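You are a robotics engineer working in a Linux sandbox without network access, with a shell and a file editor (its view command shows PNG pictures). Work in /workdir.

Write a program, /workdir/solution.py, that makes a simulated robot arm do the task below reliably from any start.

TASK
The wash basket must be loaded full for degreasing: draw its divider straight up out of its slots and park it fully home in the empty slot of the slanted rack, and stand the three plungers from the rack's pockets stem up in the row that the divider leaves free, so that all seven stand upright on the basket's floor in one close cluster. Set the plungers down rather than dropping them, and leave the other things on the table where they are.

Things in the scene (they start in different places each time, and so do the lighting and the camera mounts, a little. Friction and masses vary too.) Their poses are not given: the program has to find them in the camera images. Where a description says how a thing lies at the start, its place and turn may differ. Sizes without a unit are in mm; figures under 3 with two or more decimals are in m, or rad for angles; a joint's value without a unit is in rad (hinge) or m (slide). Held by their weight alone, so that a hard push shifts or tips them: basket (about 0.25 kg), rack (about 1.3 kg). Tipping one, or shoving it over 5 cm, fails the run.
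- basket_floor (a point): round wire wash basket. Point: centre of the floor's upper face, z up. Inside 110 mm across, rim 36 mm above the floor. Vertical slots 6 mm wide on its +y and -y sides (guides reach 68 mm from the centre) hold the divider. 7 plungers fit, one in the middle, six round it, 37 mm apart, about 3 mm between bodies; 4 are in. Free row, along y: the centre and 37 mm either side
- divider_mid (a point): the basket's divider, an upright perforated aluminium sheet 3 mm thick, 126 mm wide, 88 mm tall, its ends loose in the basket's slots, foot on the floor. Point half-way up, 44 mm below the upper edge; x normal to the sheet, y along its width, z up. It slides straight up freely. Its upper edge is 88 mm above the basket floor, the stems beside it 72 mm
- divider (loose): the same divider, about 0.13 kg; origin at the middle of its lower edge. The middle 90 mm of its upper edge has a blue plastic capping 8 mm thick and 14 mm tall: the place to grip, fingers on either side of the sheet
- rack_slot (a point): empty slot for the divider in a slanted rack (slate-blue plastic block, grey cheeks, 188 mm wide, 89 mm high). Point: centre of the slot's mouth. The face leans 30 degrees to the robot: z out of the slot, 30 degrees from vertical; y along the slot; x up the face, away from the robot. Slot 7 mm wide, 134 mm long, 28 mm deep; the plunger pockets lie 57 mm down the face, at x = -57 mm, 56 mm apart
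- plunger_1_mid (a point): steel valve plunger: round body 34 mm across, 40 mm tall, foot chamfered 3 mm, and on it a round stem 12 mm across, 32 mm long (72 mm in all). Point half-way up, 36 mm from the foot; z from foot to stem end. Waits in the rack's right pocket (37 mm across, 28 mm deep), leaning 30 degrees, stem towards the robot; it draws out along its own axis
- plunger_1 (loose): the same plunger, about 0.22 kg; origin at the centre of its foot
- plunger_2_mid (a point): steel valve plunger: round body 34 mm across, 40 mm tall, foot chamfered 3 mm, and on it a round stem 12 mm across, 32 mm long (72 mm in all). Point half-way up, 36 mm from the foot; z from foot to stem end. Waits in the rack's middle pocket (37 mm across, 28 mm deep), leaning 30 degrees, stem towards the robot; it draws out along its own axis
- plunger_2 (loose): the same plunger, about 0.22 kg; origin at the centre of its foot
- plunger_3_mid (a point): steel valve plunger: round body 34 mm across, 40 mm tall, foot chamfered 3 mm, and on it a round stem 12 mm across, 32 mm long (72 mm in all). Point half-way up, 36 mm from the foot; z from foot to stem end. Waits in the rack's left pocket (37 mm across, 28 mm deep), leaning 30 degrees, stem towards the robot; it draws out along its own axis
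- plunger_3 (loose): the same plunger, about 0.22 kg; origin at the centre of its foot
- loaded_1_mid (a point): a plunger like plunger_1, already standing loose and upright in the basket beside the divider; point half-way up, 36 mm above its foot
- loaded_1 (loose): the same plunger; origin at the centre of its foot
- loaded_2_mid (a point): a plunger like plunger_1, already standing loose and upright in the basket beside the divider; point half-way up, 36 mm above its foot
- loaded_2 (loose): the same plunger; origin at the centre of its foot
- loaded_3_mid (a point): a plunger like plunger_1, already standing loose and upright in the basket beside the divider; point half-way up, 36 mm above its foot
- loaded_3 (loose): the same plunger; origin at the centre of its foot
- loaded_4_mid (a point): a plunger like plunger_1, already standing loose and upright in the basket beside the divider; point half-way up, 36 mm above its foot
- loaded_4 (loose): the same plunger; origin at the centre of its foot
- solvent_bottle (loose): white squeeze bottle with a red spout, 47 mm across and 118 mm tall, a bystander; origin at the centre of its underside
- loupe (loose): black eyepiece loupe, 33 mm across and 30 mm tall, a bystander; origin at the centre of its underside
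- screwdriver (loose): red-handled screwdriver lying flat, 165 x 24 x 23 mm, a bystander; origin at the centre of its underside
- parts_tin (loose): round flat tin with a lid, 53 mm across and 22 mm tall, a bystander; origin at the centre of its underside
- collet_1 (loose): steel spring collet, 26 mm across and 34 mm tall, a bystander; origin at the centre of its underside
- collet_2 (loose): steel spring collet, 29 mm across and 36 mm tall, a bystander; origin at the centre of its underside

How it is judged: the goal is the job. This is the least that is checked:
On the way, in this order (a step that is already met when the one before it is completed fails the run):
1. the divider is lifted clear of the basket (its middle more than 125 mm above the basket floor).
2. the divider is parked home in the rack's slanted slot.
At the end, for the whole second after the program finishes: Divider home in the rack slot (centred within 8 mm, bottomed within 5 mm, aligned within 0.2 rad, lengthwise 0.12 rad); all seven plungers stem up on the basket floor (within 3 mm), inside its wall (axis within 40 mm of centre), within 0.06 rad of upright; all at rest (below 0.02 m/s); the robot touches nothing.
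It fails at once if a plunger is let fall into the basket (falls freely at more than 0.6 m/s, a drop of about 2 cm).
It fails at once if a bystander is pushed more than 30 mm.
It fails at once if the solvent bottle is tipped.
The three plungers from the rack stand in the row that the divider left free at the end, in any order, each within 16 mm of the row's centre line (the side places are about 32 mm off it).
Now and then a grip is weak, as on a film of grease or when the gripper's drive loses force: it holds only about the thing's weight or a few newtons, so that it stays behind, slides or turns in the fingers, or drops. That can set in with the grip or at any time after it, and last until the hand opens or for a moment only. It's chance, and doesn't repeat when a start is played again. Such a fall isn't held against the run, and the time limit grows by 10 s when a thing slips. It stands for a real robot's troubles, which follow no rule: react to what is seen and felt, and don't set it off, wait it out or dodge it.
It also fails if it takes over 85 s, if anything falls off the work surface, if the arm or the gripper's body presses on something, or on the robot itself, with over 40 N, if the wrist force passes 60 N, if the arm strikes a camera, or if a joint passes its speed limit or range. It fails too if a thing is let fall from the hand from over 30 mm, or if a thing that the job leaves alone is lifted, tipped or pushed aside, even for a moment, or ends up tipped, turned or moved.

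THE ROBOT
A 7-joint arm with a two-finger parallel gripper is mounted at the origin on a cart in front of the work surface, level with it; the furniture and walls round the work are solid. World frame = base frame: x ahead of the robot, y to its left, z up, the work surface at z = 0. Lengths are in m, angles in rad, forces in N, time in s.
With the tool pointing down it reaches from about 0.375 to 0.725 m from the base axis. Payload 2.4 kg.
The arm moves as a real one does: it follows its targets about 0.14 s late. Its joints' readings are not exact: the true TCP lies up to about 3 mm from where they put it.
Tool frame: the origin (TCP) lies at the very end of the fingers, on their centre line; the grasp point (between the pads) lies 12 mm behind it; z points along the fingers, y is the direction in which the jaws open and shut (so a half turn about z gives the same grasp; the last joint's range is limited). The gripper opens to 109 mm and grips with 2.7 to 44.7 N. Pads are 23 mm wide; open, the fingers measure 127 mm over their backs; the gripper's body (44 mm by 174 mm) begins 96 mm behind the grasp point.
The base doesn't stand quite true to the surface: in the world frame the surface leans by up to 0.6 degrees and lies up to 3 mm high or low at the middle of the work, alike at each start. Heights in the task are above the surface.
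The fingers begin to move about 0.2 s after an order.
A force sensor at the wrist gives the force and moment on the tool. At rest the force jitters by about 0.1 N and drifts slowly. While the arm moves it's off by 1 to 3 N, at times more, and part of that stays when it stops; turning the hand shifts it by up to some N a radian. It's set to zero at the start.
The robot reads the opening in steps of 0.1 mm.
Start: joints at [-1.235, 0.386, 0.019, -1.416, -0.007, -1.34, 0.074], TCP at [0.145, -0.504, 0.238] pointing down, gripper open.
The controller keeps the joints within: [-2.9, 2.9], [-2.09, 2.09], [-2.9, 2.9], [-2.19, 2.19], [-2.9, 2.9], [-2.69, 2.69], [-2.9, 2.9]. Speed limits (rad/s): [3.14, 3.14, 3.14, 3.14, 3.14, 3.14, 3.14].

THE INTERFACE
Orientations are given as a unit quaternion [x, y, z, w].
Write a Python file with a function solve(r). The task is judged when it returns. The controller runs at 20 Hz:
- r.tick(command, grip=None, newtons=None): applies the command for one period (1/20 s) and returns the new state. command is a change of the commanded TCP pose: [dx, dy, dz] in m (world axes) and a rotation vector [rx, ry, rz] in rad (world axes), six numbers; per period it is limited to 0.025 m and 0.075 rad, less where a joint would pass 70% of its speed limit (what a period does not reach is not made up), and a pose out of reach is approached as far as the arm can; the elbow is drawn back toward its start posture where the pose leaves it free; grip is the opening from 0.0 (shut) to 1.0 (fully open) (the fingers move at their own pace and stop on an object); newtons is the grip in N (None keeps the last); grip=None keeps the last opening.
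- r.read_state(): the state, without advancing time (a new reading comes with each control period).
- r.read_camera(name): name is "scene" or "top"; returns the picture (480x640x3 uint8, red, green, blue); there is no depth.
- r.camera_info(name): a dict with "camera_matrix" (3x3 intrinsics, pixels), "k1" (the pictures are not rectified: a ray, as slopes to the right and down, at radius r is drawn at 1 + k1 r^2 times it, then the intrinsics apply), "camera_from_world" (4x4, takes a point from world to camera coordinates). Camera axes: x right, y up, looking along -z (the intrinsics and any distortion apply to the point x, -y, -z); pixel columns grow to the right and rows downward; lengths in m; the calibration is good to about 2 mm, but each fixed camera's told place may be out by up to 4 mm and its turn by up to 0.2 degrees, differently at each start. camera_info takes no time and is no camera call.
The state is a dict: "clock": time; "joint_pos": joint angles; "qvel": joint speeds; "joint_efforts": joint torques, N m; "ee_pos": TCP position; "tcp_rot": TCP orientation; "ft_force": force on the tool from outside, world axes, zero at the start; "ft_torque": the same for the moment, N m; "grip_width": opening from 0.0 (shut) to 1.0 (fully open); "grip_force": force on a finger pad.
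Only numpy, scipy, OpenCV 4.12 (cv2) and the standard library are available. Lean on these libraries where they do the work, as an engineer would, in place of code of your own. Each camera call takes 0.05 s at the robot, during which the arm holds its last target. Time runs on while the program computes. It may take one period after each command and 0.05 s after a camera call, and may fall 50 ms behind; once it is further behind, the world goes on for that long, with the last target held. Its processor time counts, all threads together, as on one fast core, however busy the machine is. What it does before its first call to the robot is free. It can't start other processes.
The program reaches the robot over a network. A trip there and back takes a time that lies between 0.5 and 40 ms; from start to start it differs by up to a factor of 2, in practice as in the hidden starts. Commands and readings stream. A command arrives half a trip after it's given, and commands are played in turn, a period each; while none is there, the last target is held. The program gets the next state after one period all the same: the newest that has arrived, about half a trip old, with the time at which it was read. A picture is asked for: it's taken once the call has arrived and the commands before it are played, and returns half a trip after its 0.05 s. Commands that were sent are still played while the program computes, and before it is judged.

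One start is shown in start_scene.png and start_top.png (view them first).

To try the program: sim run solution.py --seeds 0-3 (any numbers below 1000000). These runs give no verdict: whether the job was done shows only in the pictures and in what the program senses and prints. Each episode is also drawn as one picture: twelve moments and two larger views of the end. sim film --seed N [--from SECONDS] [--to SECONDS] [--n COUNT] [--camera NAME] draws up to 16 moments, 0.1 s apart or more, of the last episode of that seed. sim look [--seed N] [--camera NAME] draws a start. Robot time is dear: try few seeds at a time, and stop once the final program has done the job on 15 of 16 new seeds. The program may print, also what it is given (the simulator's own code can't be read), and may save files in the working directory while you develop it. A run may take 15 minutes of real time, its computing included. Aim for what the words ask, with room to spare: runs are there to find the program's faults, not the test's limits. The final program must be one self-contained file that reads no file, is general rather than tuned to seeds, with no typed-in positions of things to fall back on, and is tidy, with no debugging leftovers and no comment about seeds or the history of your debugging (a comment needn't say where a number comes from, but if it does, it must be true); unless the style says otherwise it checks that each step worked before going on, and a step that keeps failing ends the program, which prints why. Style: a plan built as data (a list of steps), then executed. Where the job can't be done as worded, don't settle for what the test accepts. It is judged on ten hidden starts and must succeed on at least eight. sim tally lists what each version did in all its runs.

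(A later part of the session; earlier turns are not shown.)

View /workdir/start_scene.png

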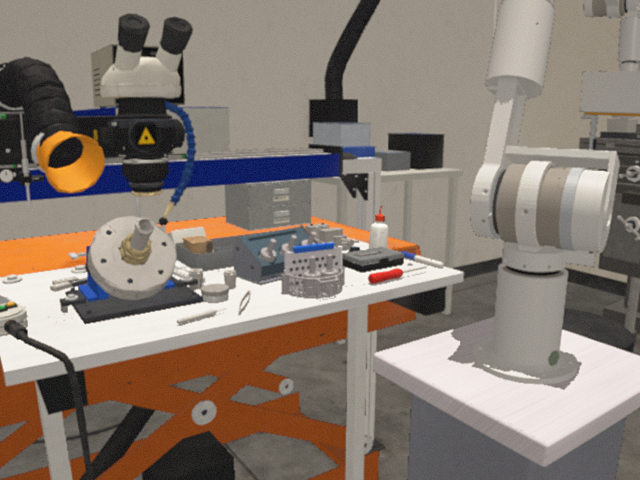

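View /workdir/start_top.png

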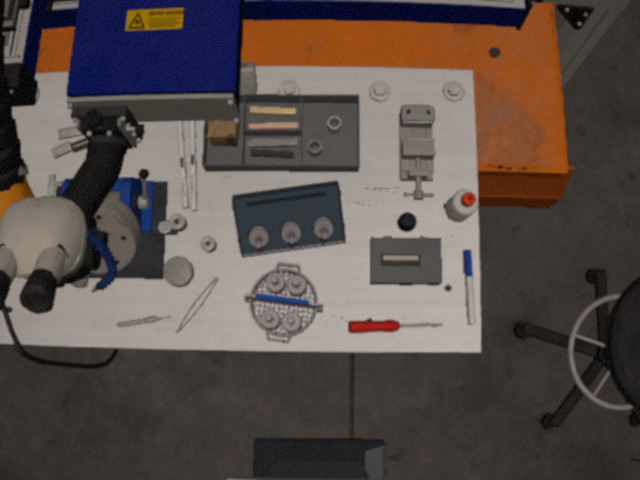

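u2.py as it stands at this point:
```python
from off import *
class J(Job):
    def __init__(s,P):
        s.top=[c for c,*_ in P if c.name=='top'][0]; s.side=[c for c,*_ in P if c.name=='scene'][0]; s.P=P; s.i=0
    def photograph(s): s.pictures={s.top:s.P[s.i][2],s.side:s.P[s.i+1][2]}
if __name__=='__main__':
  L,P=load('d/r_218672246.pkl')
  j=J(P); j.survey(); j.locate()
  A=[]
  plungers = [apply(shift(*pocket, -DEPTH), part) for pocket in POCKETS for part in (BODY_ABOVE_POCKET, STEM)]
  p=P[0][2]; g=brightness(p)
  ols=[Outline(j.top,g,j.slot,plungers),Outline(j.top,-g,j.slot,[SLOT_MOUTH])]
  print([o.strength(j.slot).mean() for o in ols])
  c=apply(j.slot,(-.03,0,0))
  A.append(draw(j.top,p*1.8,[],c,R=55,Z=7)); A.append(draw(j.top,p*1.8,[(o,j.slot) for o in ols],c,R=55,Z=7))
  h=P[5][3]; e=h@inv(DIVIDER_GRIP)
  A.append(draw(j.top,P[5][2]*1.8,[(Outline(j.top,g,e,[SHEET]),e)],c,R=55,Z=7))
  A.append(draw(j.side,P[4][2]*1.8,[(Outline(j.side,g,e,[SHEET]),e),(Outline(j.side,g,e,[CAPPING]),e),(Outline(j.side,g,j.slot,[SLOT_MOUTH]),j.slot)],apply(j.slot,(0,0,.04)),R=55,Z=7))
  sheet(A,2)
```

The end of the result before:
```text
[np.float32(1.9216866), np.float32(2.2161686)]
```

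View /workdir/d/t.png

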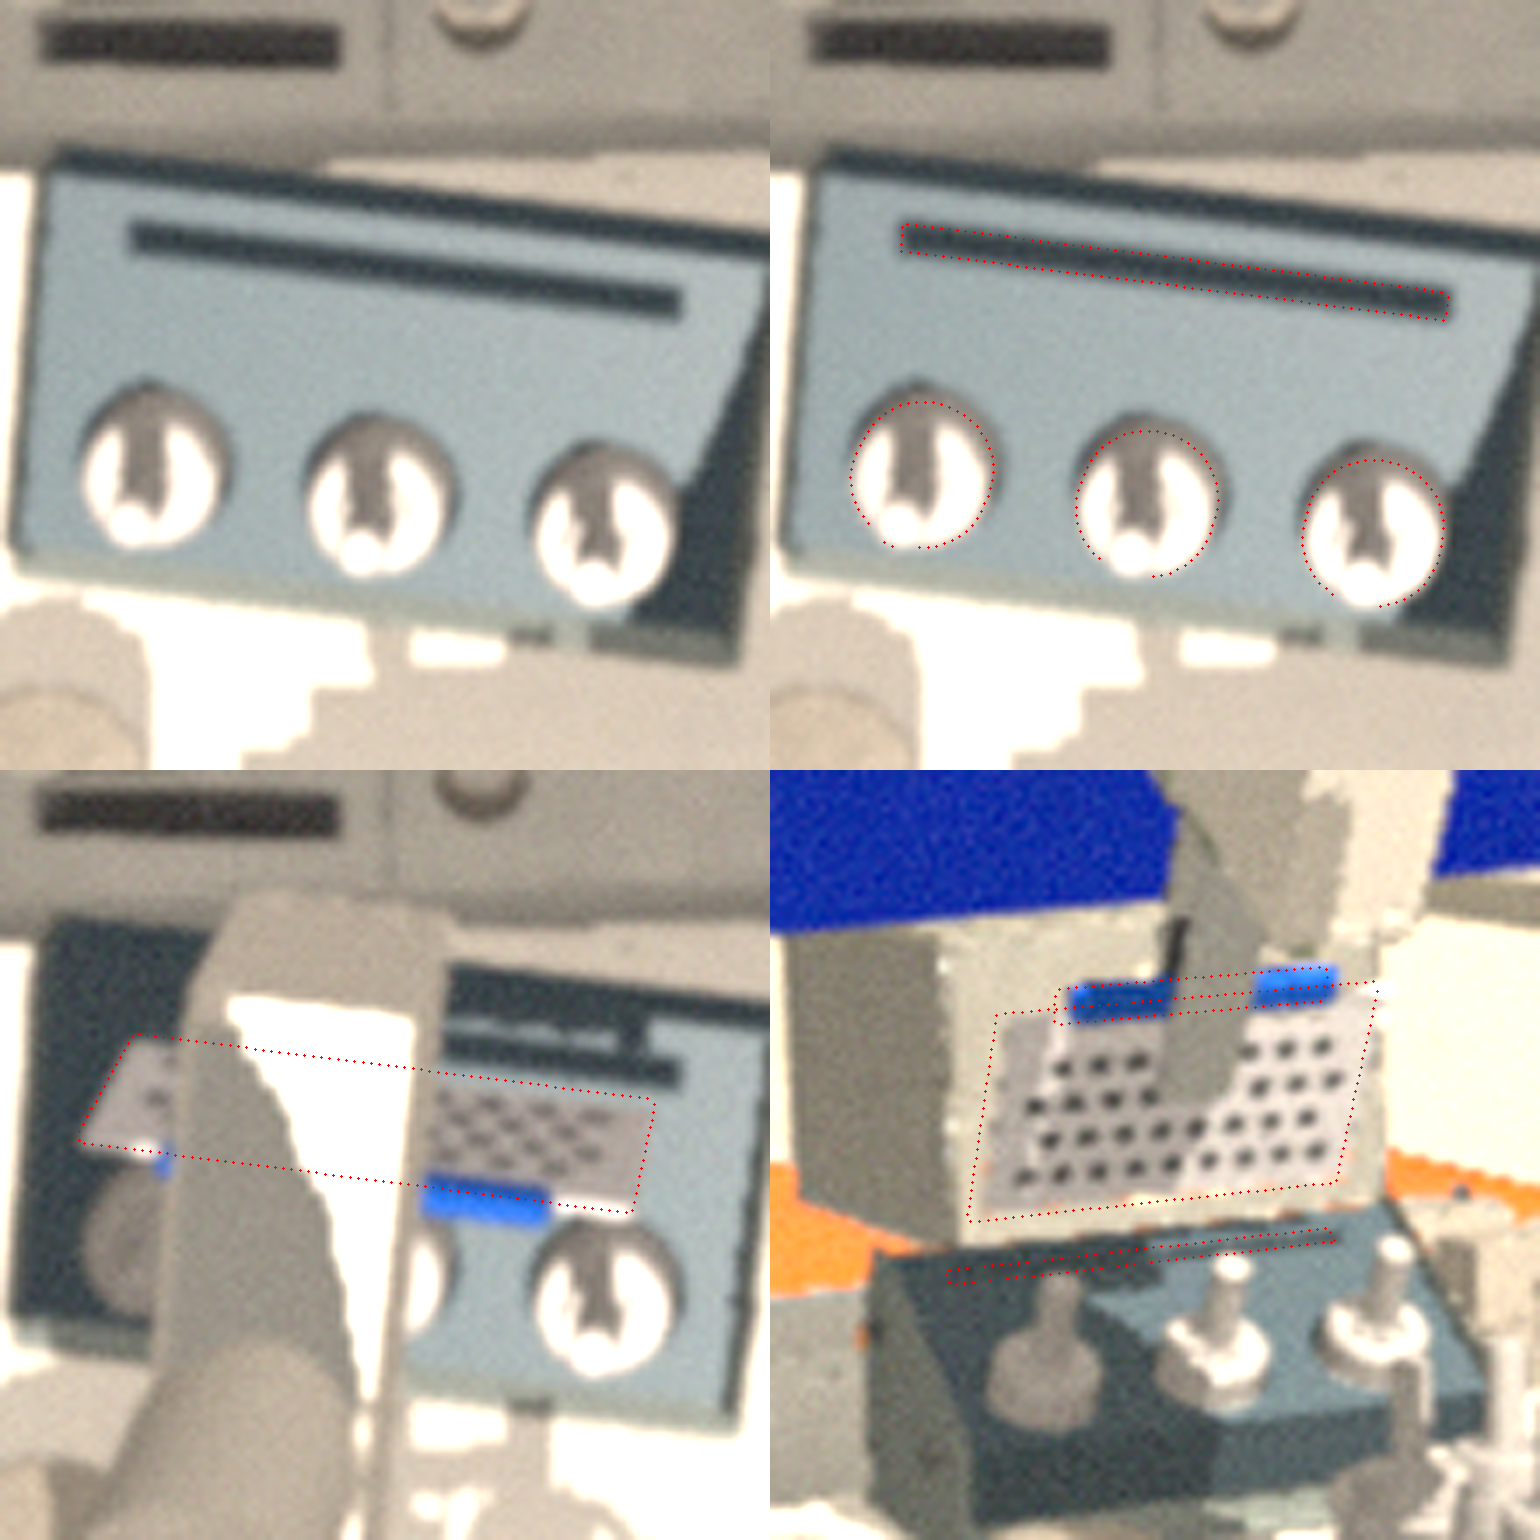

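```bash
cd /workdir && cat > u3.py <<'E'
from u2 import *
class A: pass
for f in sorted(glob.glob('d/old/r_*')+glob.glob('d/r_*'),key=lambda f:f[-13:]):
  try:
    L,P=load(f); j=J(P); j.survey(); j.locate()
    i=[k for k in range(4,len(P)-1) if P[k][0].name=='scene' and P[k+1][0].name=='top' and P[k][1]['grip_force']>30][0]
    j.arm=A(); j.arm.pose=P[i][3]; j.arm.width=P[i][1]['grip_width']*STROKE
    j.side.picture=lambda *a:P[i][2]; j.top.picture=lambda *a:P[i+1][2]
    d=j.see_held_divider(); e=j.arm.pose@inv(DIVIDER_GRIP); grip=inv(d)@j.arm.pose
    t0=P[i][1]['clock']; log=[s for s in L['log'] if s['clock']>t0]; n=[k for k,s in enumerate(log) if s['opening']>0][0]; log=log[:n]
    foot=np.array([apply(inv(j.slot),apply(np.block([[Rotation.from_quat(s['tcp_rot']).as_matrix(),s['ee_pos'][:,None]],[np.zeros((1,3)),1]])@inv(grip),(0,0,0))) for s in log])*1e3
    F=np.array([s['ft_force'] for s in log])@j.slot[:3,:3]; F-=F[(foot[:,2]>2)].mean(0)
    deep=(foot[:,2]<-3)&(foot[:,2]>-24); near=(foot[:,2]>-5)
    k=F[near][:,2].argmax()
    print(f[-13:-4],'slot',j.slot[:3,3]*1e3,'%.2f'%heading(j.slot),'inhand',(inv(e)@d)[:3,3]*1e3,'end',foot[-1],'Fx %.1f'%F[deep][:,0].mean(),'hit %.1f at'%F[near][k,2],foot[near][k],'T %.1f'%(log[-1]['clock']-t0))
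  except Exception as ex: print(f,repr(ex))
E
python3 u3.py
```

```text
215180008 slot [637.29  54.36  77.  ] 0.11 inhand [ -0.4   -0.91 -14.4 ] end [  0.42  -0.41 -29.84] Fx -0.2 hit 0.6 at [-0.31 -0.78 19.27] T 3.3
215233569 slot [630.65  25.82  77.42] -0.17 inhand [ -0.5   -0.91 -12.91] end [  0.29   0.54 -28.59] Fx 0.4 hit 0.6 at [-1.27 -0.77 23.1 ] T 3.2
215233892 slot [636.44  40.57  77.69] 0.01 inhand [ -0.26  -0.17 -20.85] end [  0.63  -1.12 -27.32] Fx 0.1 hit 0.5 at [-0.23 -0.78  2.12] T 3.0
215240239 slot [639.1   84.56  76.73] 0.18 inhand [ -0.58  -1.31 -13.62] end [ -0.49  -1.03 -28.32] Fx 0.1 hit 1.0 at [-0.85 -1.35 21.66] T 3.0
215302846 slot [634.1   75.81  76.96] -0.14 inhand [  1.64  -1.63 -15.66] end [  2.68  -0.93 -31.91] Fx -0.2 hit 6.1 at [ 0.42 -0.18 -3.2 ] T 5.6
215311246 slot [624.74  40.32  77.75] 0.17 inhand [ -0.58  -1.   -14.63] end [ -0.27   0.11 -30.2 ] Fx 0.0 hit 1.0 at [-0.9  -0.88 18.39] T 3.2
215637009 slot [639.35  39.56  76.51] 0.04 inhand [-1.99 -0.54  0.  ] end [ -0.13  -0.08 -28.21] Fx 0.2 hit 1.2 at [-1.5  -0.46 20.9 ] T 3.1
215700710 slot [627.98  81.27  75.96] 0.12 inhand [-0.85 -0.37 -0.  ] end [ -0.22   0.07 -27.87] Fx -0.3 hit 1.0 at [-0.72 -0.42 20.2 ] T 3.0
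215701569 slot [634.06  75.88  76.88] -0.14 inhand [-1.23 -0.26  0.  ] end [  1.03  -0.73 -28.28] Fx 0.2 hit 0.7 at [-1.21 -0.05 22.7 ] T 3.2
215717951 slot [646.04  78.89  76.4 ] 0.01 inhand [-1.6  -0.28 -0.  ] end [  1.15   0.41 -28.56] Fx 0.1 hit 0.7 at [-2.33 -0.36 17.78] T 3.3
215760301 slot [636.73  86.48  77.05] 0.15 inhand [-0.67 -1.04 -0.  ] end [ -0.16  -0.13 -27.56] Fx -0.1 hit 0.4 at [-0.83 -1.02 22.7 ] T 3.0
215817162 slot [641.09 -14.46  77.41] 0.15 inhand [-1.27 -1.09  0.  ] end [  0.07   0.57 -29.28] Fx -0.1 hit 1.0 at [-2.55 -0.96 19.5 ] T 3.4
215840995 slot [642.12  73.02  76.86] 0.04 inhand [-0.52 -0.74 -0.  ] end [  0.63  -0.6  -28.25] Fx 0.1 hit 0.8 at [-0.59 -0.54 22.33] T 3.1
215914998 slot [643.74  48.06  77.19] 0.03 inhand [-1.36  0.13 -0.  ] end [ -1.6    0.76 -28.42] Fx 0.1 hit 0.7 at [-2.11  0.78 -3.25] T 3.1
216045686 slot [636.42  58.07  77.13] -0.08 inhand [-1.48 -0.15 -0.  ] end [  1.13  -0.43 -28.81] Fx -0.2 hit 0.8 at [-1.63  0.21 22.76] T 3.3
216104973 slot [629.31  32.48  77.61] 0.04 inhand [-0.45 -0.78 -0.  ] end [ -0.59   0.3  -28.52] Fx 0.1 hit 1.0 at [-0.84 -0.6  21.81] T 3.0
216180617 slot [645.82  47.89  76.26] 0.01 inhand [-0.26 -0.93 -0.  ] end [  1.21   0.34 -27.91] Fx -0.2 hit 0.5 at [-0.49 -0.48 20.82] T 3.3
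216271563 slot [633.49  89.79  76.27] -0.02 inhand [-0.14 -1.68 -0.  ] end [  1.5    0.18 -28.31] Fx 0.1 hit 0.5 at [0.55 0.13 4.29] T 3.4
216368104 slot [626.49  66.16  76.11] -0.17 inhand [-0.01  0.35  0.  ] end [  1.72  -0.51 -27.86] Fx 0.0 hit 0.4 at [-0.5   0.74 22.85] T 3.1
d/old/r_216404948.pkl IndexError('list index out of range')
216488952 slot [623.3   82.55  76.12] 0.16 inhand [-3.24  0.76  0.  ] end [  1.58   0.7  -22.14] Fx -0.6 hit 0.9 at [-1.36  1.22 13.82] T 4.3
216562448 slot [635.07  88.2   76.08] -0.05 inhand [  3.51  28.9  -18.7 ] end [-213.2   -29.55    7.43] Fx nan hit 5.4 at [-213.2   -29.55    7.43] T 3.8
217132450 slot [636.46  57.97  77.13] -0.08 inhand [-1.49 -0.16  0.  ] end [  1.22  -0.36 -28.85] Fx -0.3 hit 0.6 at [-1.5   0.33 23.19] T 3.4
217231236 slot [629.33  32.3   77.37] 0.04 inhand [-0.42 -0.81 -0.  ] end [ -0.11   0.34 -28.5 ] Fx -0.1 hit 1.0 at [-0.34 -0.7  23.3 ] T 3.2
217355516 slot [645.66  47.91  76.48] 0.01 inhand [-0.63 -0.49 -5.74] end [  1.     0.21 -28.65] Fx -0.2 hit 0.8 at [-1.28 -0.33 17.83] T 3.4
217471356 slot [624.66  54.37  75.85] -0.17 inhand [-1.73  0.96 -0.  ] end [  1.13  -0.7  -28.15] Fx -0.1 hit 0.8 at [-1.83  1.25 23.29] T 3.6
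217642920 slot [629.33  32.3   77.37] 0.04 inhand [-0.42 -0.81 -0.  ] end [ -0.11   0.34 -28.5 ] Fx 0.0 hit 0.8 at [-0.2  -0.56 21.03] T 3.2
217702970 slot [645.66  47.91  76.48] 0.01 inhand [-0.29 -0.79 -0.  ] end [  1.34   0.3  -27.89] Fx -0.3 hit 1.0 at [-0.85 -0.55 23.1 ] T 3.3
217807875 slot [650.89  41.56  76.94] -0.02 inhand [-1.04  0.22  0.  ] end [  0.75  -0.56 -28.16] Fx -0.1 hit 0.8 at [-0.57  0.35 21.01] T 3.3
217932388 slot [624.43  25.6   76.79] -0.11 inhand [-0.63 -0.09 -0.  ] end [  1.61  -1.1  -28.71] Fx -0.1 hit 0.7 at [-0.11  0.89 17.7 ] T 3.4
218672246 slot [648.5   28.86  76.51] -0.16 inhand [ 1.73 -3.64 -0.  ] end [  3.4   -0.25 -29.57] Fx 0.0 hit 17.8 at [-4.22  0.08 -1.67] T 14.8
/workdir/u3.py:15: RuntimeWarning: Mean of empty slice.
  print(f[-13:-4],'slot',j.slot[:3,3]*1e3,'%.2f'%heading(j.slot),'inhand',(inv(e)@d)[:3,3]*1e3,'end',foot[-1],'Fx %.1f'%F[deep][:,0].mean(),'hit %.1f at'%F[near][k,2],foot[near][k],'T %.1f'%(log[-1]['clock']-t0))
numpy/_core/_methods.py:144: RuntimeWarning: invalid value encountered in scalar divide
  ret = ret.dtype.type(ret / rcount)
```

```bash
cd /workdir && cat > u4.py <<'E'
from u2 import *
D=[]
for f in sorted(glob.glob('d/old/r_*')+glob.glob('d/r_*'),key=lambda f:f[-13:]):
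  try:
    L,P=load(f); j=J(P); j.survey(); j.locate()
  except Exception as ex: print(f,repr(ex)); continue
  for i in range(len(P)-1):
    c,s,p,h=P[i]
    if c.name=='top' and (i==0 or (i>4 and h[1,3]<-0.15 and P[i+1][0].name=='scene')):
        D.append(dict(f=f[-13:-4],i=i,top=j.top,side=j.side,pic=p.astype(np.uint8),spic=P[i+1][2].astype(np.uint8),basket=j.basket,slot=j.slot,divider=j.divider))
for d in D: d['top'].robot=d['side'].robot=None
pickle.dump(D,open('d/set.pkl','wb')); print(len(D))
A=[]
for k,d in enumerate(D):
    a=draw(d['top'],d['pic'].astype(np.float32),[],d['basket'][:3,3]+(0,0,.03),R=36,Z=2); cv2.putText(a,str(k),(2,12),0,.45,(255,0,0),1); A.append(a)
sheet(A,13)
E
python3 u4.py
```

View /workdir/d/t.png

```text
124
```

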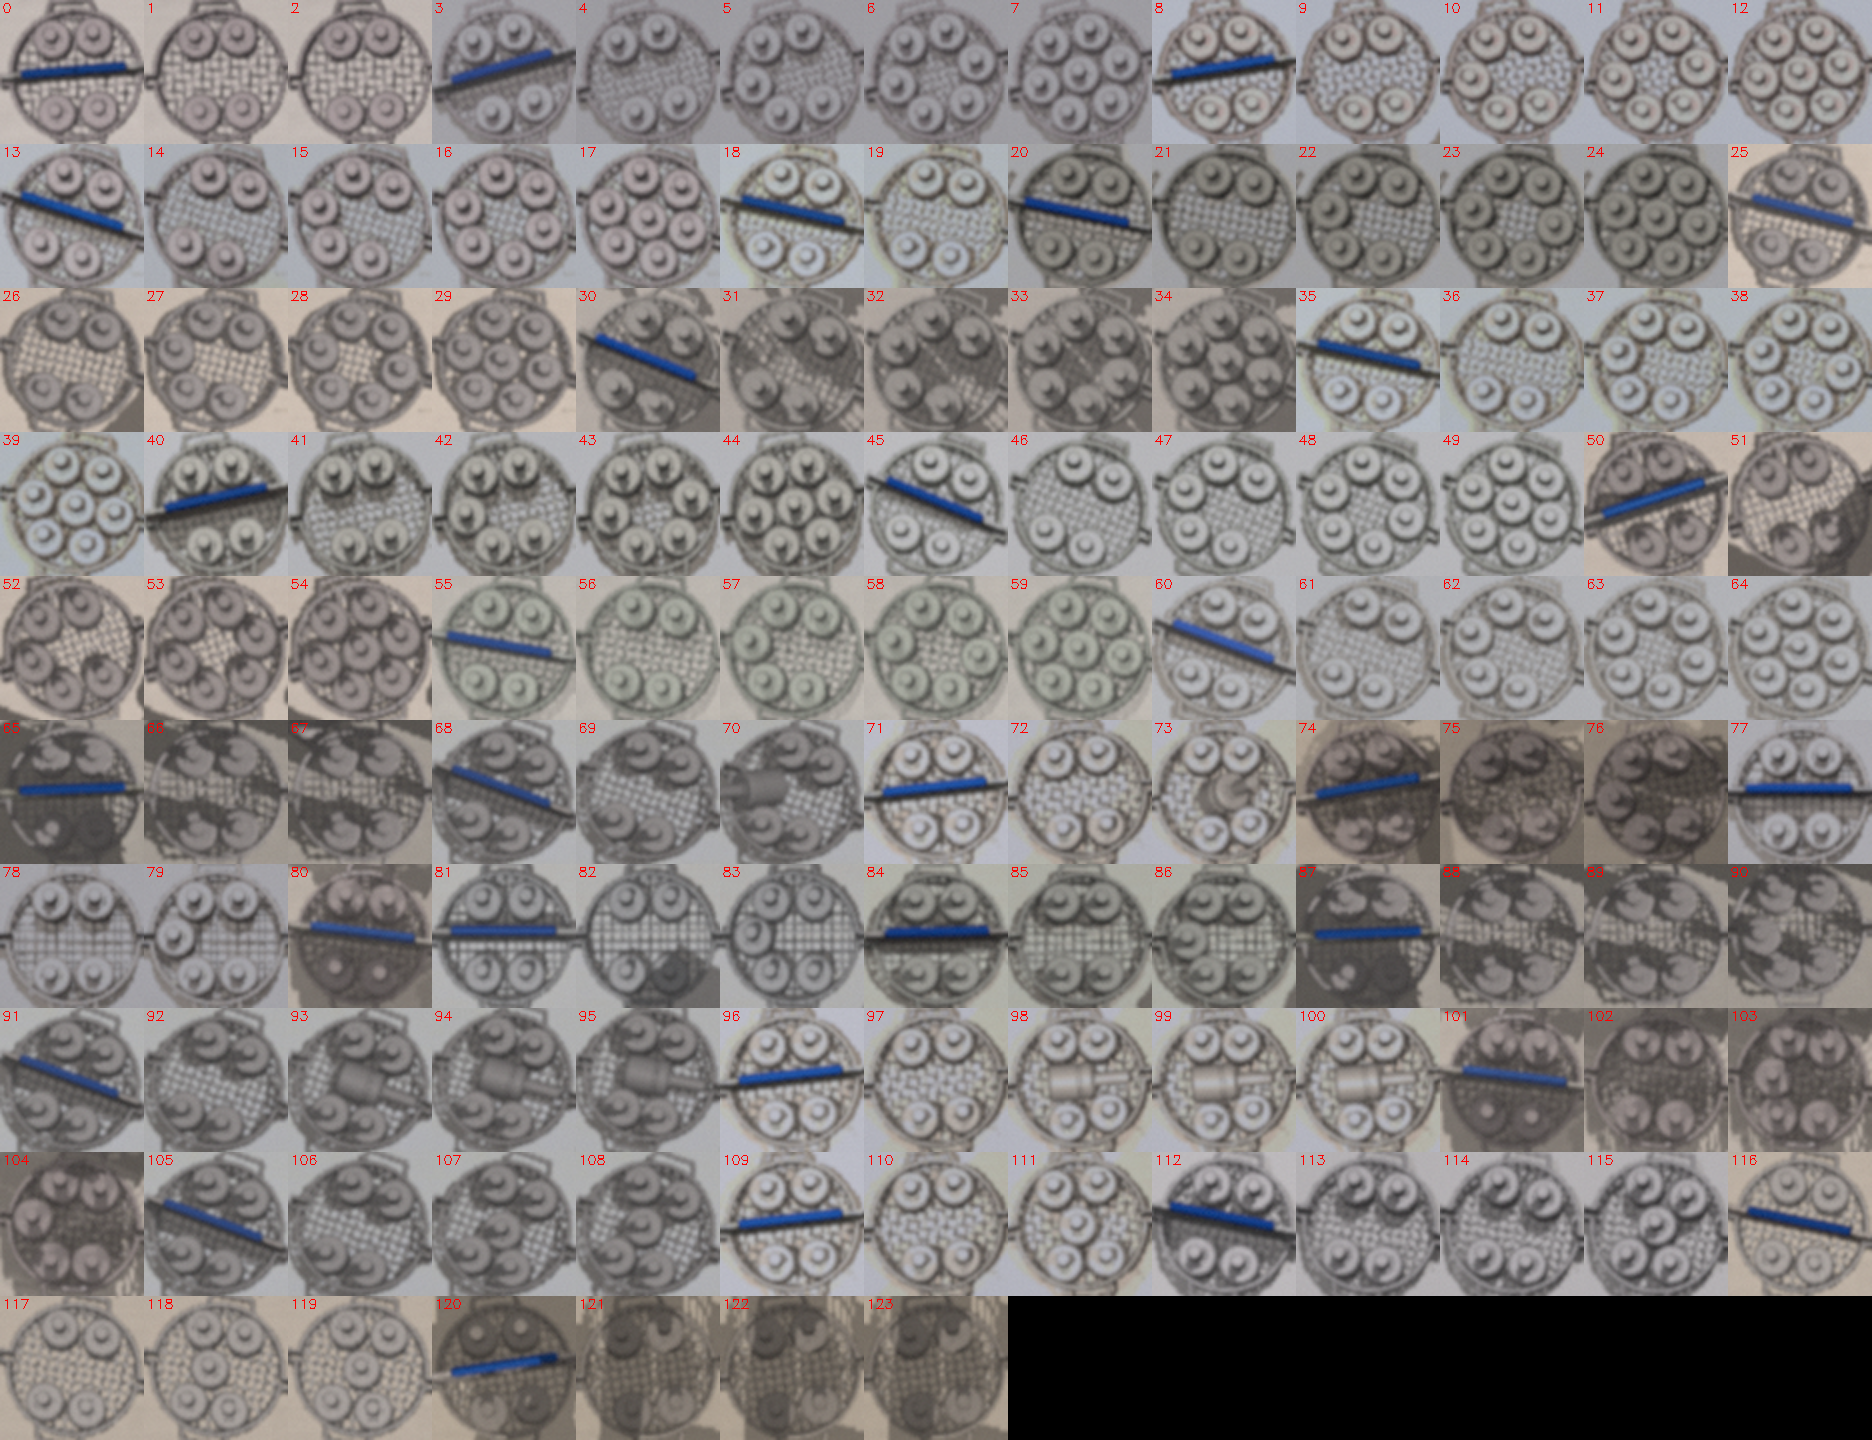

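```bash
cd /workdir && cat > u5.py <<'E'
from u2 import *
D=pickle.load(open('d/set.pkl','rb'))
def ring(r,z,n=48):
    a=np.linspace(0,2*np.pi,n,endpoint=False)[:,None]+(0,0.01)
    return np.dstack([r*np.cos(a),r*np.sin(a),np.full(a.shape,z)])
g=np.arange(-6,6.1,0.5); OFF=np.array(list(itertools.product(g,g)))*MM
def feats(d,spot,basket):
    cam=d['top']; G=gradient(100*np.log(brightness(d['pic'].astype(np.float32))+10))
    pose=basket@shift(*spot); o=cam.project(apply(pose,np.c_[OFF,np.full(len(OFF),.04)]))-cam.project(apply(pose,(0,0,.04)))
    out={}
    for name,r,z in (('r17',17,40),('r16',16,40),('r15',15,40),('r13',13,40),('r11',11,40),('r9',9,40),('s6',6,72),('s5',5.3,72),('s2',2,72)):
        v,al=read_along(cam,G,apply(pose,ring(r*MM,z*MM)),o)
        out[name]=((v[...,1]*al[...,0]-v[...,0]*al[...,1]).astype(np.float16),(v[...,0]*al[...,0]+v[...,1]*al[...,1]).astype(np.float16))
    return out
if __name__=='__main__':
  R=[]
  for k,d in enumerate(D):
    j=J([(d['top'],),(d['side'],)]); j.basket=d['basket']; j.pictures={j.top:d['pic'].astype(np.float32)}
    try: j.locate_basket()
    except StepFailed: pass
    spots=LOADED+(ROW if d['i'] else [])
    for n,(spot,like,found) in enumerate(j.match_plungers(spots)):
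        R.append(dict(k=k,n=n,like=like,found=found-spot,F=feats(d,spot,j.basket)))
    if d['i']: print(k,np.array([r['like'] for r in R[-7:]]))
  pickle.dump(R,open('d/feats.pkl','wb'))
E
python3 u5.py
```

```text
1 [0.9  0.95 0.95 0.94 0.18 0.18 0.24]
2 [0.91 0.95 0.95 0.95 0.19 0.18 0.23]
4 [ 0.98  0.98  0.98  0.98 -0.04 -0.01  0.  ]
5 [ 0.98  0.98  0.98  0.98 -0.05  0.98  0.02]
6 [ 0.98  0.98  0.98  0.98 -0.04  0.97  0.97]
7 [0.98 0.98 0.98 0.98 0.98 0.97 0.97]
9 [0.95 0.96 0.96 0.97 0.14 0.16 0.18]
10 [0.95 0.96 0.96 0.97 0.14 0.95 0.19]
11 [0.95 0.96 0.96 0.97 0.14 0.95 0.95]
12 [0.95 0.95 0.96 0.97 0.97 0.95 0.96]
14 [0.92 0.97 0.97 0.98 0.08 0.13 0.17]
15 [0.97 0.97 0.97 0.98 0.09 0.98 0.18]
16 [0.97 0.98 0.97 0.98 0.08 0.98 0.95]
17 [0.97 0.98 0.96 0.98 0.99 0.98 0.95]
19 [0.95 0.96 0.96 0.98 0.06 0.09 0.09]
21 [0.97 0.96 0.98 0.98 0.07 0.08 0.07]
22 [0.97 0.95 0.98 0.98 0.05 0.97 0.05]
23 [0.97 0.96 0.98 0.98 0.05 0.97 0.96]
24 [0.97 0.96 0.98 0.98 0.98 0.97 0.97]
26 [0.97 0.96 0.98 0.95 0.11 0.33 0.03]
27 [0.97 0.96 0.98 0.96 0.17 0.94 0.03]
28 [0.97 0.96 0.98 0.95 0.17 0.94 0.96]
29 [0.97 0.96 0.98 0.96 0.98 0.94 0.96]
31 [0.97 0.97 0.97 0.96 0.05 0.29 0.01]
32 [0.97 0.97 0.97 0.96 0.04 0.96 0.04]
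33 [0.97 0.97 0.97 0.96 0.04 0.96 0.95]
34 [0.96 0.97 0.97 0.96 0.96 0.97 0.92]
36 [0.95 0.96 0.96 0.98 0.07 0.09 0.08]
37 [0.95 0.96 0.96 0.98 0.04 0.97 0.08]
38 [0.95 0.96 0.96 0.98 0.02 0.97 0.96]
39 [0.95 0.96 0.96 0.98 0.97 0.97 0.96]
41 [ 0.98  0.98  0.99  0.98 -0.16 -0.13 -0.11]
42 [ 0.98  0.98  0.98  0.98 -0.17  0.98 -0.09]
43 [ 0.98  0.98  0.99  0.98 -0.17  0.98  0.98]
44 [0.98 0.98 0.99 0.98 0.99 0.98 0.98]
46 [0.96 0.97 0.98 0.98 0.15 0.22 0.25]
47 [0.96 0.97 0.98 0.98 0.18 0.97 0.25]
48 [0.96 0.97 0.98 0.98 0.18 0.96 0.97]
49 [0.97 0.97 0.98 0.98 0.98 0.97 0.97]
51 [0.6  0.89 0.87 0.86 0.48 0.09 0.51]
52 [0.97 0.98 0.98 0.96 0.53 0.97 0.59]
53 [0.97 0.98 0.98 0.95 0.53 0.96 0.97]
54 [0.97 0.98 0.98 0.96 0.98 0.96 0.97]
56 [0.96 0.97 0.96 0.97 0.08 0.03 0.03]
57 [0.95 0.97 0.96 0.97 0.   0.97 0.03]
58 [ 0.95  0.97  0.96  0.97 -0.    0.97  0.95]
59 [0.95 0.97 0.96 0.97 0.97 0.97 0.95]
61 [ 0.98  0.96  0.98  0.99  0.09  0.19 -0.06]
62 [ 0.98  0.97  0.98  0.99  0.17  0.96 -0.05]
63 [0.98 0.96 0.98 0.99 0.17 0.96 0.96]
64 [0.98 0.97 0.98 0.99 0.96 0.96 0.95]
66 [ 0.88  0.92  0.9   0.95  0.3  -0.08  0.27]
67 [ 0.88  0.92  0.9   0.95  0.3  -0.08  0.27]
69 [ 0.98  0.98  0.98  0.96 -0.    0.37  0.14]
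70 [0.94 0.89 0.92 0.91 0.58 0.62 0.09]
72 [0.92 0.94 0.95 0.95 0.22 0.16 0.27]
73 [0.83 0.8  0.88 0.87 0.53 0.38 0.24]
75 [0.9  0.77 0.93 0.95 0.32 0.15 0.27]
76 [ 0.95  0.9   0.9   0.91 -0.03  0.88 -0.01]
78 [0.96 0.97 0.98 0.97 0.01 0.06 0.08]
79 [0.97 0.98 0.98 0.98 0.01 0.98 0.09]
82 [0.57 0.9  0.94 0.91 0.25 0.23 0.12]
83 [0.96 0.96 0.97 0.93 0.23 0.97 0.24]
85 [0.97 0.98 0.98 0.98 0.07 0.05 0.13]
86 [0.97 0.98 0.98 0.98 0.23 0.98 0.13]
88 [ 0.88  0.92  0.89  0.95  0.29 -0.08  0.27]
89 [ 0.88  0.92  0.9   0.95  0.29 -0.09  0.27]
90 [ 0.9   0.95  0.88  0.92 -0.05  0.86  0.31]
92 [ 0.98  0.98  0.98  0.97 -0.    0.37  0.14]
93 [0.95 0.94 0.94 0.9  0.38 0.36 0.44]
94 [0.95 0.93 0.93 0.93 0.3  0.25 0.48]
95 [0.93 0.94 0.92 0.94 0.17 0.21 0.48]
97 [0.92 0.94 0.95 0.95 0.22 0.15 0.27]
98 [0.85 0.82 0.85 0.85 0.12 0.31 0.38]
99 [0.82 0.84 0.76 0.79 0.12 0.34 0.36]
100 [0.83 0.81 0.84 0.86 0.12 0.33 0.39]
102 [ 0.92  0.91  0.88  0.87  0.41 -0.04  0.42]
103 [0.86 0.91 0.89 0.86 0.43 0.41 0.36]
104 [0.88 0.74 0.85 0.78 0.4  0.91 0.41]
106 [ 0.98  0.98  0.98  0.97 -0.    0.37  0.14]
107 [0.98 0.98 0.98 0.96 0.99 0.38 0.31]
108 [0.98 0.97 0.97 0.95 0.96 0.37 0.12]
110 [0.92 0.94 0.95 0.95 0.22 0.16 0.26]
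111 [0.93 0.96 0.95 0.97 0.96 0.36 0.11]
113 [ 0.98  0.97  0.98  0.98 -0.14 -0.12  0.11]
114 [ 0.97  0.97  0.97  0.98 -0.07 -0.06 -0.13]
115 [ 0.97  0.97  0.97  0.98  0.97 -0.06 -0.14]
117 [0.94 0.95 0.96 0.97 0.13 0.24 0.22]
118 [0.89 0.95 0.95 0.95 0.95 0.19 0.21]
119 [0.88 0.95 0.93 0.94 0.94 0.23 0.26]
121 [0.74 0.74 0.92 0.46 0.54 0.38 0.39]
122 [0.76 0.62 0.85 0.38 0.46 0.37 0.35]
123 [0.76 0.61 0.85 0.37 0.44 0.37 0.36]
```

```bash
cd /workdir && cat > u6.py <<'E'
from u5 import *
R=pickle.load(open('d/feats.pkl','rb'))
lying={70,73,93,94,95,98,99,100}
for r in R:
    r['lab']='P' if r['n']<4 or r['like']>0.8 or (r['k']==103 and r['n']==5) else ('L' if r['k'] in lying else 'E')
    r['F']={k:(np.abs(a.astype(np.float32)),np.abs(b.astype(np.float32))) for k,(a,b) in r['F'].items()}
def edge(F,n,k=3,w=1): a,b=F[n]; return np.tanh((a-w*b)/k).mean(0)
def even(F,n,k=2): a,b=F[n]; return 1-2*np.tanh(np.hypot(a,b)/k).mean(0)
def evenb(F,n,k=2): a,b=F[n]; return 1-2*np.tanh(b/k).mean(0)
C={'rim17':lambda F:edge(F,'r17'),'rim16':lambda F:edge(F,'r16'),'stem':lambda F:edge(F,'s6'),'even':lambda F:(even(F,'r11')+even(F,'r13'))/2,
 'evenb':lambda F:(evenb(F,'r11')+evenb(F,'r13')+evenb(F,'r15'))/3,
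 'a':lambda F:edge(F,'r17')+.5*edge(F,'s6')+(even(F,'r11')+even(F,'r13'))/2,
 'b':lambda F:edge(F,'r16')+.5*edge(F,'s6')+(even(F,'r11')+even(F,'r13'))/2,
 'c':lambda F:edge(F,'r17',2,1.5)+.5*edge(F,'s6',2,1.5)+(even(F,'r11')+even(F,'r13'))/2,
 'd':lambda F:edge(F,'r16',2,1.5)+.5*edge(F,'s6',2,1.5)+(even(F,'r11')+even(F,'r13'))/2,
 'e':lambda F:edge(F,'r16',2,1.5)+.5*edge(F,'s6',2,1.5)+(evenb(F,'r11',1.5)+evenb(F,'r13',1.5))/2,
 'f':lambda F:edge(F,'r17',2,2)+edge(F,'r16',2,2)+edge(F,'s6',2,2)+(even(F,'r11',1.5)+even(F,'r13',1.5)),
}
for name,f in C.items():
    S={'P':[],'E':[],'L':[]}; err=[]; K={'P':[],'E':[],'L':[]}
    for r in R:
        s=f(r['F']); S[r['lab']].append(s.max()); K[r['lab']].append(r['k'])
        if r['lab']=='P': err.append((OFF[s.argmax()]-(r['found'] if r['like']>.9 else 0))*1e3)
    err=np.array(err); e=np.linalg.norm(err,axis=1)
    print(name,'P',np.percentile(S['P'],[0,1,5,50]),'E',np.percentile(S['E'],[50,95,100]),'L',np.percentile(S['L'],[50,100]),'bias',np.median(err,0),'err',np.percentile(e,[50,95,99,100]),np.array(K['P'])[np.argsort(S['P'])[:5]],np.array(K['E'])[np.argsort(S['E'])[-3:]])
E
python3 u6.py
```

```text
rim17 P [0.44 0.49 0.57 0.8 ] E [0.42 0.54 0.57] L [0.31 0.71] bias [-2. -0.] err [3.5  4.74 6.12 7.81] [70 90 69 92 87] [ 88  89 115]
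rim16 P [0.46 0.49 0.59 0.9 ] E [0.43 0.53 0.63] L [0.34 0.71] bias [-0.5 -0. ] err [1.12 4.47 6.08 7.81] [ 92  70 106  69  92] [ 6 53 86]
stem P [0.29 0.39 0.45 0.6 ] E [0.56 0.72 0.87] L [0.62 0.79] bias [-1.  -1.5] err [ 3.61  8.49  9.55 10.4 ] [ 90  75 102  76 102] [ 21 115 114]
even P [-0.8  -0.75 -0.64 -0.51] E [-0.78 -0.66 -0.51] L [-0.81 -0.58] bias [ 0. -0.] err [1.12 3.04 5.87 7.5 ] [ 74 104 103  76  74] [ 61 104 103]
evenb P [-0.37 -0.33 -0.17  0.21] E [-0.41 -0.2  -0.13] L [-0.47 -0.15] bias [ 0. -0.] err [0.71 3.04 6.2  7.5 ] [ 74  74  80 101  87] [ 61  62 103]
a P [-0.16 -0.02  0.06  0.26] E [-0.31 -0.15 -0.06] L [-0.38  0.12] bias [-0.  0.] err [2.24 4.3  5.54 6.4 ] [103  30  75  31  87] [107 119 104]
b P [-0.19 -0.01  0.11  0.38] E [-0.31 -0.15 -0.04] L [-0.33 -0.08] bias [0. 0.] err [1.12 2.55 4.35 6.4 ] [ 65  87  89 103  31] [104  21   6]
c P [-0.44 -0.28 -0.16  0.09] E [-0.63 -0.42 -0.33] L [-0.7  -0.11] bias [-0. -0.] err [2.24 4.53 5.7  8.14] [103  87  65  31  30] [  6 104 107]
d P [-0.48 -0.25 -0.1   0.23] E [-0.62 -0.4  -0.23] L [-0.66 -0.29] bias [0. 0.] err [1.12 3.2  5.18 6.32] [87 65 31 89 30] [21  4  6]
e P [-0.31  0.04  0.32  0.96] E [-0.39 -0.14  0.11] L [-0.43  0.03] bias [0. 0.] err [0.71 2.24 3.93 6.52] [65 87 31 30 89] [  6 117   4]
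f P [-1.63 -1.16 -0.86 -0.3 ] E [-1.99 -1.63 -1.36] L [-2.11 -1.13] bias [0. 0.] err [1.41 4.3  6.   6.8 ] [ 65  87  31 103  30] [104   6   4]
```

```bash
cd /workdir && cat > u7.py <<'E'
from u2 import *
from u5 import D,ring
R=pickle.load(open('d/feats.pkl','rb'))
lying={70,73,93,94,95,98,99,100}
g=np.arange(-5,5.1,1); OFF=np.array(list(itertools.product(g,g)))*MM
lab=np.array(['P' if r['n']<4 or r['like']>0.8 or (r['k']==103 and r['n']==5) else ('L' if r['k'] in lying else 'E') for r in R]); K=np.array([r['k'] for r in R])
truth=np.array([r['found'] if r['like']>.9 else (0,0) for r in R])
B={}
for k,d in enumerate(D):
    j=J([(d['top'],),(d['side'],)]); j.basket=d['basket']; j.pictures={j.top:d['pic'].astype(np.float32)}
    try: j.locate_basket()
    except StepFailed: pass
    B[k]=j.basket if k<120 else d['basket']
RG=[(r,40) for r in (9,10.5,12,13.5,15,16,17)]+[(6,72),(17,20)]
def build(sig,mode):
    A=np.zeros((len(R),len(RG),48,len(OFF)),np.float32); Bb=A.copy(); last=None
    for i,r in enumerate(R):
        d=D[r['k']]; cam=d['top']
        if last!=r['k']:
            b=brightness(d['pic'].astype(np.float32))
            if sig: b=cv2.GaussianBlur(b,(0,0),sig)
            G=gradient(b); last=r['k']
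        pose=B[r['k']]@shift(*(LOADED+ROW)[r['n']]); o=cam.project(apply(pose,np.c_[OFF,np.full(len(OFF),.04)]))-cam.project(apply(pose,(0,0,.04)))
        for m,(rr,z) in enumerate(RG):
            v,al=read_along(cam,G,apply(pose,ring(rr*MM,z*MM)),o)
            A[i,m]=np.abs(v[...,1]*al[...,0]-v[...,0]*al[...,1]); Bb[i,m]=np.abs(v[...,0]*al[...,0]+v[...,1]*al[...,1])
    return A,Bb
def rep(name,s):
    m=s.max(1); P=m[lab=='P']; N=m[lab!='P']; e=np.linalg.norm(OFF[s.argmax(1)]-truth,axis=1)[lab=='P']*1e3
    Pl=m[(lab=='P')&np.array([D[k]['i']>0 for k in K])]
    print(name,'P',np.percentile(P,[0,1,5,50]),'Plater %.2f'%Pl.min(),'N',np.percentile(N,[50,95,100]),'sep %.2f'%((np.percentile(Pl,0.5)-N.max())/(np.median(P)-np.median(N))),'err',np.percentile(e,[50,95,99]),K[lab=='P'][np.argsort(P)[:4]],K[lab!='P'][np.argsort(N)[-3:]])
if __name__=='__main__':
  for sig in (0,0.6):
    A,Bb=build(sig,0)
    for n in (0.8,1.5,3):
        coh=((A**2-Bb**2)/(A**2+Bb**2+n*n)).mean(2); ev=(Bb**2/(Bb**2+n*n)).mean(2); ev2=((A**2+Bb**2)/(A**2+Bb**2+n*n)).mean(2)
        rep(f'{sig} {n} coh16',coh[:,5]); rep(f'{sig} {n} coh16-ev',coh[:,5]-2*ev[:,1:4].mean(1)); rep(f'{sig} {n} coh15-17,st-ev',coh[:,4:7].mean(1)+.4*coh[:,7]-2*ev[:,1:4].mean(1))
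        rep(f'{sig} {n} cohall',coh[:,:8].mean(1));rep(f'{sig} {n} coh15-17-ev2',coh[:,4:7].mean(1)-1.5*ev2[:,1:4].mean(1)); rep(f'{sig} {n} coh15-17-evall',coh[:,4:7].mean(1)-2*ev[:,0:6].mean(1))
E
python3 u7.py
```

```text
0 0.8 coh16 P [0.43 0.49 0.58 0.85] Plater 0.46 N [0.37 0.49 0.65] sep -0.34 err [1.12 4.12 5.21] [87 65 70 69] [93 94 93]
0 0.8 coh16-ev P [-1.17 -0.93 -0.71 -0.26] Plater -1.17 N [-1.33 -1.12 -0.92] sep 0.01 err [0.71 2.   4.39] [ 65  87 103  74] [104  93 103]
0 0.8 coh15-17,st-ev P [-1.12 -0.92 -0.68 -0.24] Plater -1.06 N [-1.29 -1.1  -0.89] sep -0.04 err [1.   2.24 3.61] [ 65  87 103  30] [104  93 103]
0 0.8 cohall P [0.29 0.33 0.38 0.62] Plater 0.30 N [0.2  0.28 0.44] sep -0.27 err [1.58 4.   5.  ] [ 80 101  90  31] [95 94 93]
0 0.8 coh15-17-ev2 P [-1.07 -0.94 -0.82 -0.6 ] Plater -0.97 N [-1.15 -1.03 -0.91] sep -0.09 err [1.   3.16 5.02] [87 65 89 67] [103 104  93]
0 0.8 coh15-17-evall P [-1.2  -1.   -0.82 -0.45] Plater -1.10 N [-1.37 -1.18 -1.02] sep 0.03 err [0.71 2.12 5.  ] [ 87  65 103  90] [ 93  94 103]
0 1.5 coh16 P [0.39 0.46 0.54 0.84] Plater 0.43 N [0.36 0.48 0.63] sep -0.36 err [1.12 4.   5.21] [ 87  65  70 106] [93 94 93]
0 1.5 coh16-ev P [-0.93 -0.7  -0.47  0.06] Plater -0.89 N [-1.14 -0.87 -0.62] sep -0.06 err [0.71 2.24 5.02] [ 65  87 103  74] [104  93 103]
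0 1.5 coh15-17,st-ev P [-0.96 -0.7  -0.39  0.07] Plater -0.81 N [-1.11 -0.86 -0.57] sep -0.12 err [0.71 2.24 4.  ] [ 65  87 103  30] [ 93 104 103]
0 1.5 cohall P [0.28 0.3  0.35 0.6 ] Plater 0.28 N [0.19 0.27 0.43] sep -0.31 err [1.58 4.   5.02] [ 90  80 101  31] [95 94 93]
0 1.5 coh15-17-ev2 P [-0.97 -0.81 -0.69 -0.47] Plater -0.93 N [-1.08 -0.92 -0.74] sep -0.14 err [1.   2.69 4.3 ] [ 87  65 103  89] [ 93 103 104]
0 1.5 coh15-17-evall P [-0.98 -0.77 -0.55 -0.14] Plater -0.85 N [-1.18 -0.91 -0.71] sep -0.05 err [0.71 2.24 5.02] [ 65  87 103  74] [104  93 103]
0 3 coh16 P [0.37 0.4  0.44 0.79] Plater 0.38 N [0.33 0.45 0.57] sep -0.39 err [1.12 3.61 5.6 ] [ 65  87  69 106] [83 94 93]
0 3 coh16-ev P [-0.57 -0.43 -0.18  0.34] Plater -0.48 N [-0.83 -0.51 -0.25] sep -0.16 err [0.71 2.24 5.39] [ 65  74  87 103] [104 103  93]
0 3 coh15-17,st-ev P [-0.67 -0.41 -0.11  0.35] Plater -0.45 N [-0.8  -0.49 -0.25] sep -0.15 err [0.71 2.24 5.1 ] [ 87  65  30 103] [104  93 103]
0 3 cohall P [0.2  0.25 0.3  0.55] Plater 0.24 N [0.17 0.25 0.38] sep -0.33 err [1.58 4.   5.1 ] [ 87  65  90 101] [95 94 93]
0 3 coh15-17-ev2 P [-0.82 -0.65 -0.49 -0.28] Plater -0.82 N [-0.91 -0.68 -0.43] sep -0.34 err [1.   2.24 5.02] [103  65  87  30] [ 76 103 104]
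0 3 coh15-17-evall P [-0.61 -0.48 -0.27  0.19] Plater -0.50 N [-0.85 -0.54 -0.32] sep -0.15 err [0.71 2.24 5.1 ] [65 87 89 90] [104 103  93]
0.6 0.8 coh16 P [0.36 0.44 0.56 0.83] Plater 0.40 N [0.38 0.5  0.65] sep -0.52 err [1.12 4.47 5.69] [65 87 92 69] [21 94 93]
0.6 0.8 coh16-ev P [-1.2  -0.98 -0.74 -0.23] Plater -1.04 N [-1.26 -1.03 -0.79] sep -0.18 err [0.71 2.24 5.02] [ 87  65 103  30] [ 76 104 103]
0.6 0.8 coh15-17,st-ev P [-1.13 -0.97 -0.7  -0.24] Plater -1.04 N [-1.22 -0.99 -0.77] sep -0.21 err [1.   2.24 4.12] [65 87 31 30] [ 93 104 103]
0.6 0.8 cohall P [0.27 0.3  0.37 0.61] Plater 0.27 N [0.21 0.29 0.45] sep -0.43 err [1.58 4.3  5.39] [ 31  92  69 106] [95 94 93]
0.6 0.8 coh15-17-ev2 P [-1.09 -0.94 -0.82 -0.6 ] Plater -1.03 N [-1.1  -0.98 -0.9 ] sep -0.20 err [1.   3.54 5.1 ] [87 65 89 66] [104 103  93]
0.6 0.8 coh15-17-evall P [-1.21 -1.01 -0.82 -0.42] Plater -1.06 N [-1.3  -1.12 -0.9 ] sep -0.13 err [0.71 2.24 4.58] [87 65 89 90] [104  76 103]
0.6 1.5 coh16 P [0.35 0.43 0.51 0.82] Plater 0.37 N [0.35 0.48 0.62] sep -0.50 err [1.12 4.3  5.16] [ 87  65  69 106] [21 94 93]
0.6 1.5 coh16-ev P [-0.9  -0.75 -0.48  0.09] Plater -0.77 N [-1.03 -0.75 -0.48] sep -0.24 err [0.71 2.24 5.02] [65 87 74 30] [104  76 103]
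0.6 1.5 coh15-17,st-ev P [-0.98 -0.74 -0.42  0.05] Plater -0.78 N [-0.99 -0.72 -0.43] sep -0.30 err [1.   2.24 5.1 ] [87 65 30 31] [104  76 103]
0.6 1.5 cohall P [0.25 0.28 0.33 0.58] Plater 0.25 N [0.2  0.28 0.43] sep -0.45 err [1.58 4.3  5.39] [ 92  69 106  31] [95 94 93]
0.6 1.5 coh15-17-ev2 P [-0.99 -0.86 -0.7  -0.47] Plater -0.91 N [-1.01 -0.85 -0.68] sep -0.35 err [1.   3.   5.16] [87 65 89 67] [ 76 104 103]
0.6 1.5 coh15-17-evall P [-0.93 -0.77 -0.56 -0.1 ] Plater -0.82 N [-1.07 -0.82 -0.57] sep -0.21 err [0.71 2.24 5.1 ] [65 87 89 90] [104  76 103]
0.6 3 coh16 P [0.34 0.37 0.41 0.77] Plater 0.34 N [0.31 0.44 0.56] sep -0.45 err [1.   4.12 5.69] [ 69 106  92  65] [11 94 93]
0.6 3 coh16-ev P [-0.52 -0.46 -0.2   0.34] Plater -0.52 N [-0.68 -0.39 -0.17] sep -0.28 err [0.71 2.24 5.39] [51 65 87 74] [104  76 103]
0.6 3 coh15-17,st-ev P [-0.62 -0.44 -0.17  0.33] Plater -0.47 N [-0.65 -0.34 -0.15] sep -0.30 err [0.71 2.69 5.47] [87 65 30 89] [104  76 103]
0.6 3 cohall P [0.19 0.22 0.29 0.53] Plater 0.22 N [0.18 0.25 0.38] sep -0.45 err [1.58 4.3  5.39] [87 65 92 69] [95 94 93]
0.6 3 coh15-17-ev2 P [-0.79 -0.68 -0.5  -0.28] Plater -0.76 N [-0.8  -0.57 -0.37] sep -0.61 err [1.   2.83 5.21] [ 87  65 103  89] [ 76 103 104]
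0.6 3 coh15-17-evall P [-0.56 -0.5  -0.29  0.2 ] Plater -0.54 N [-0.72 -0.42 -0.24] sep -0.29 err [0.71 2.24 5.1 ] [65 87 89 51] [104  76 103]
```

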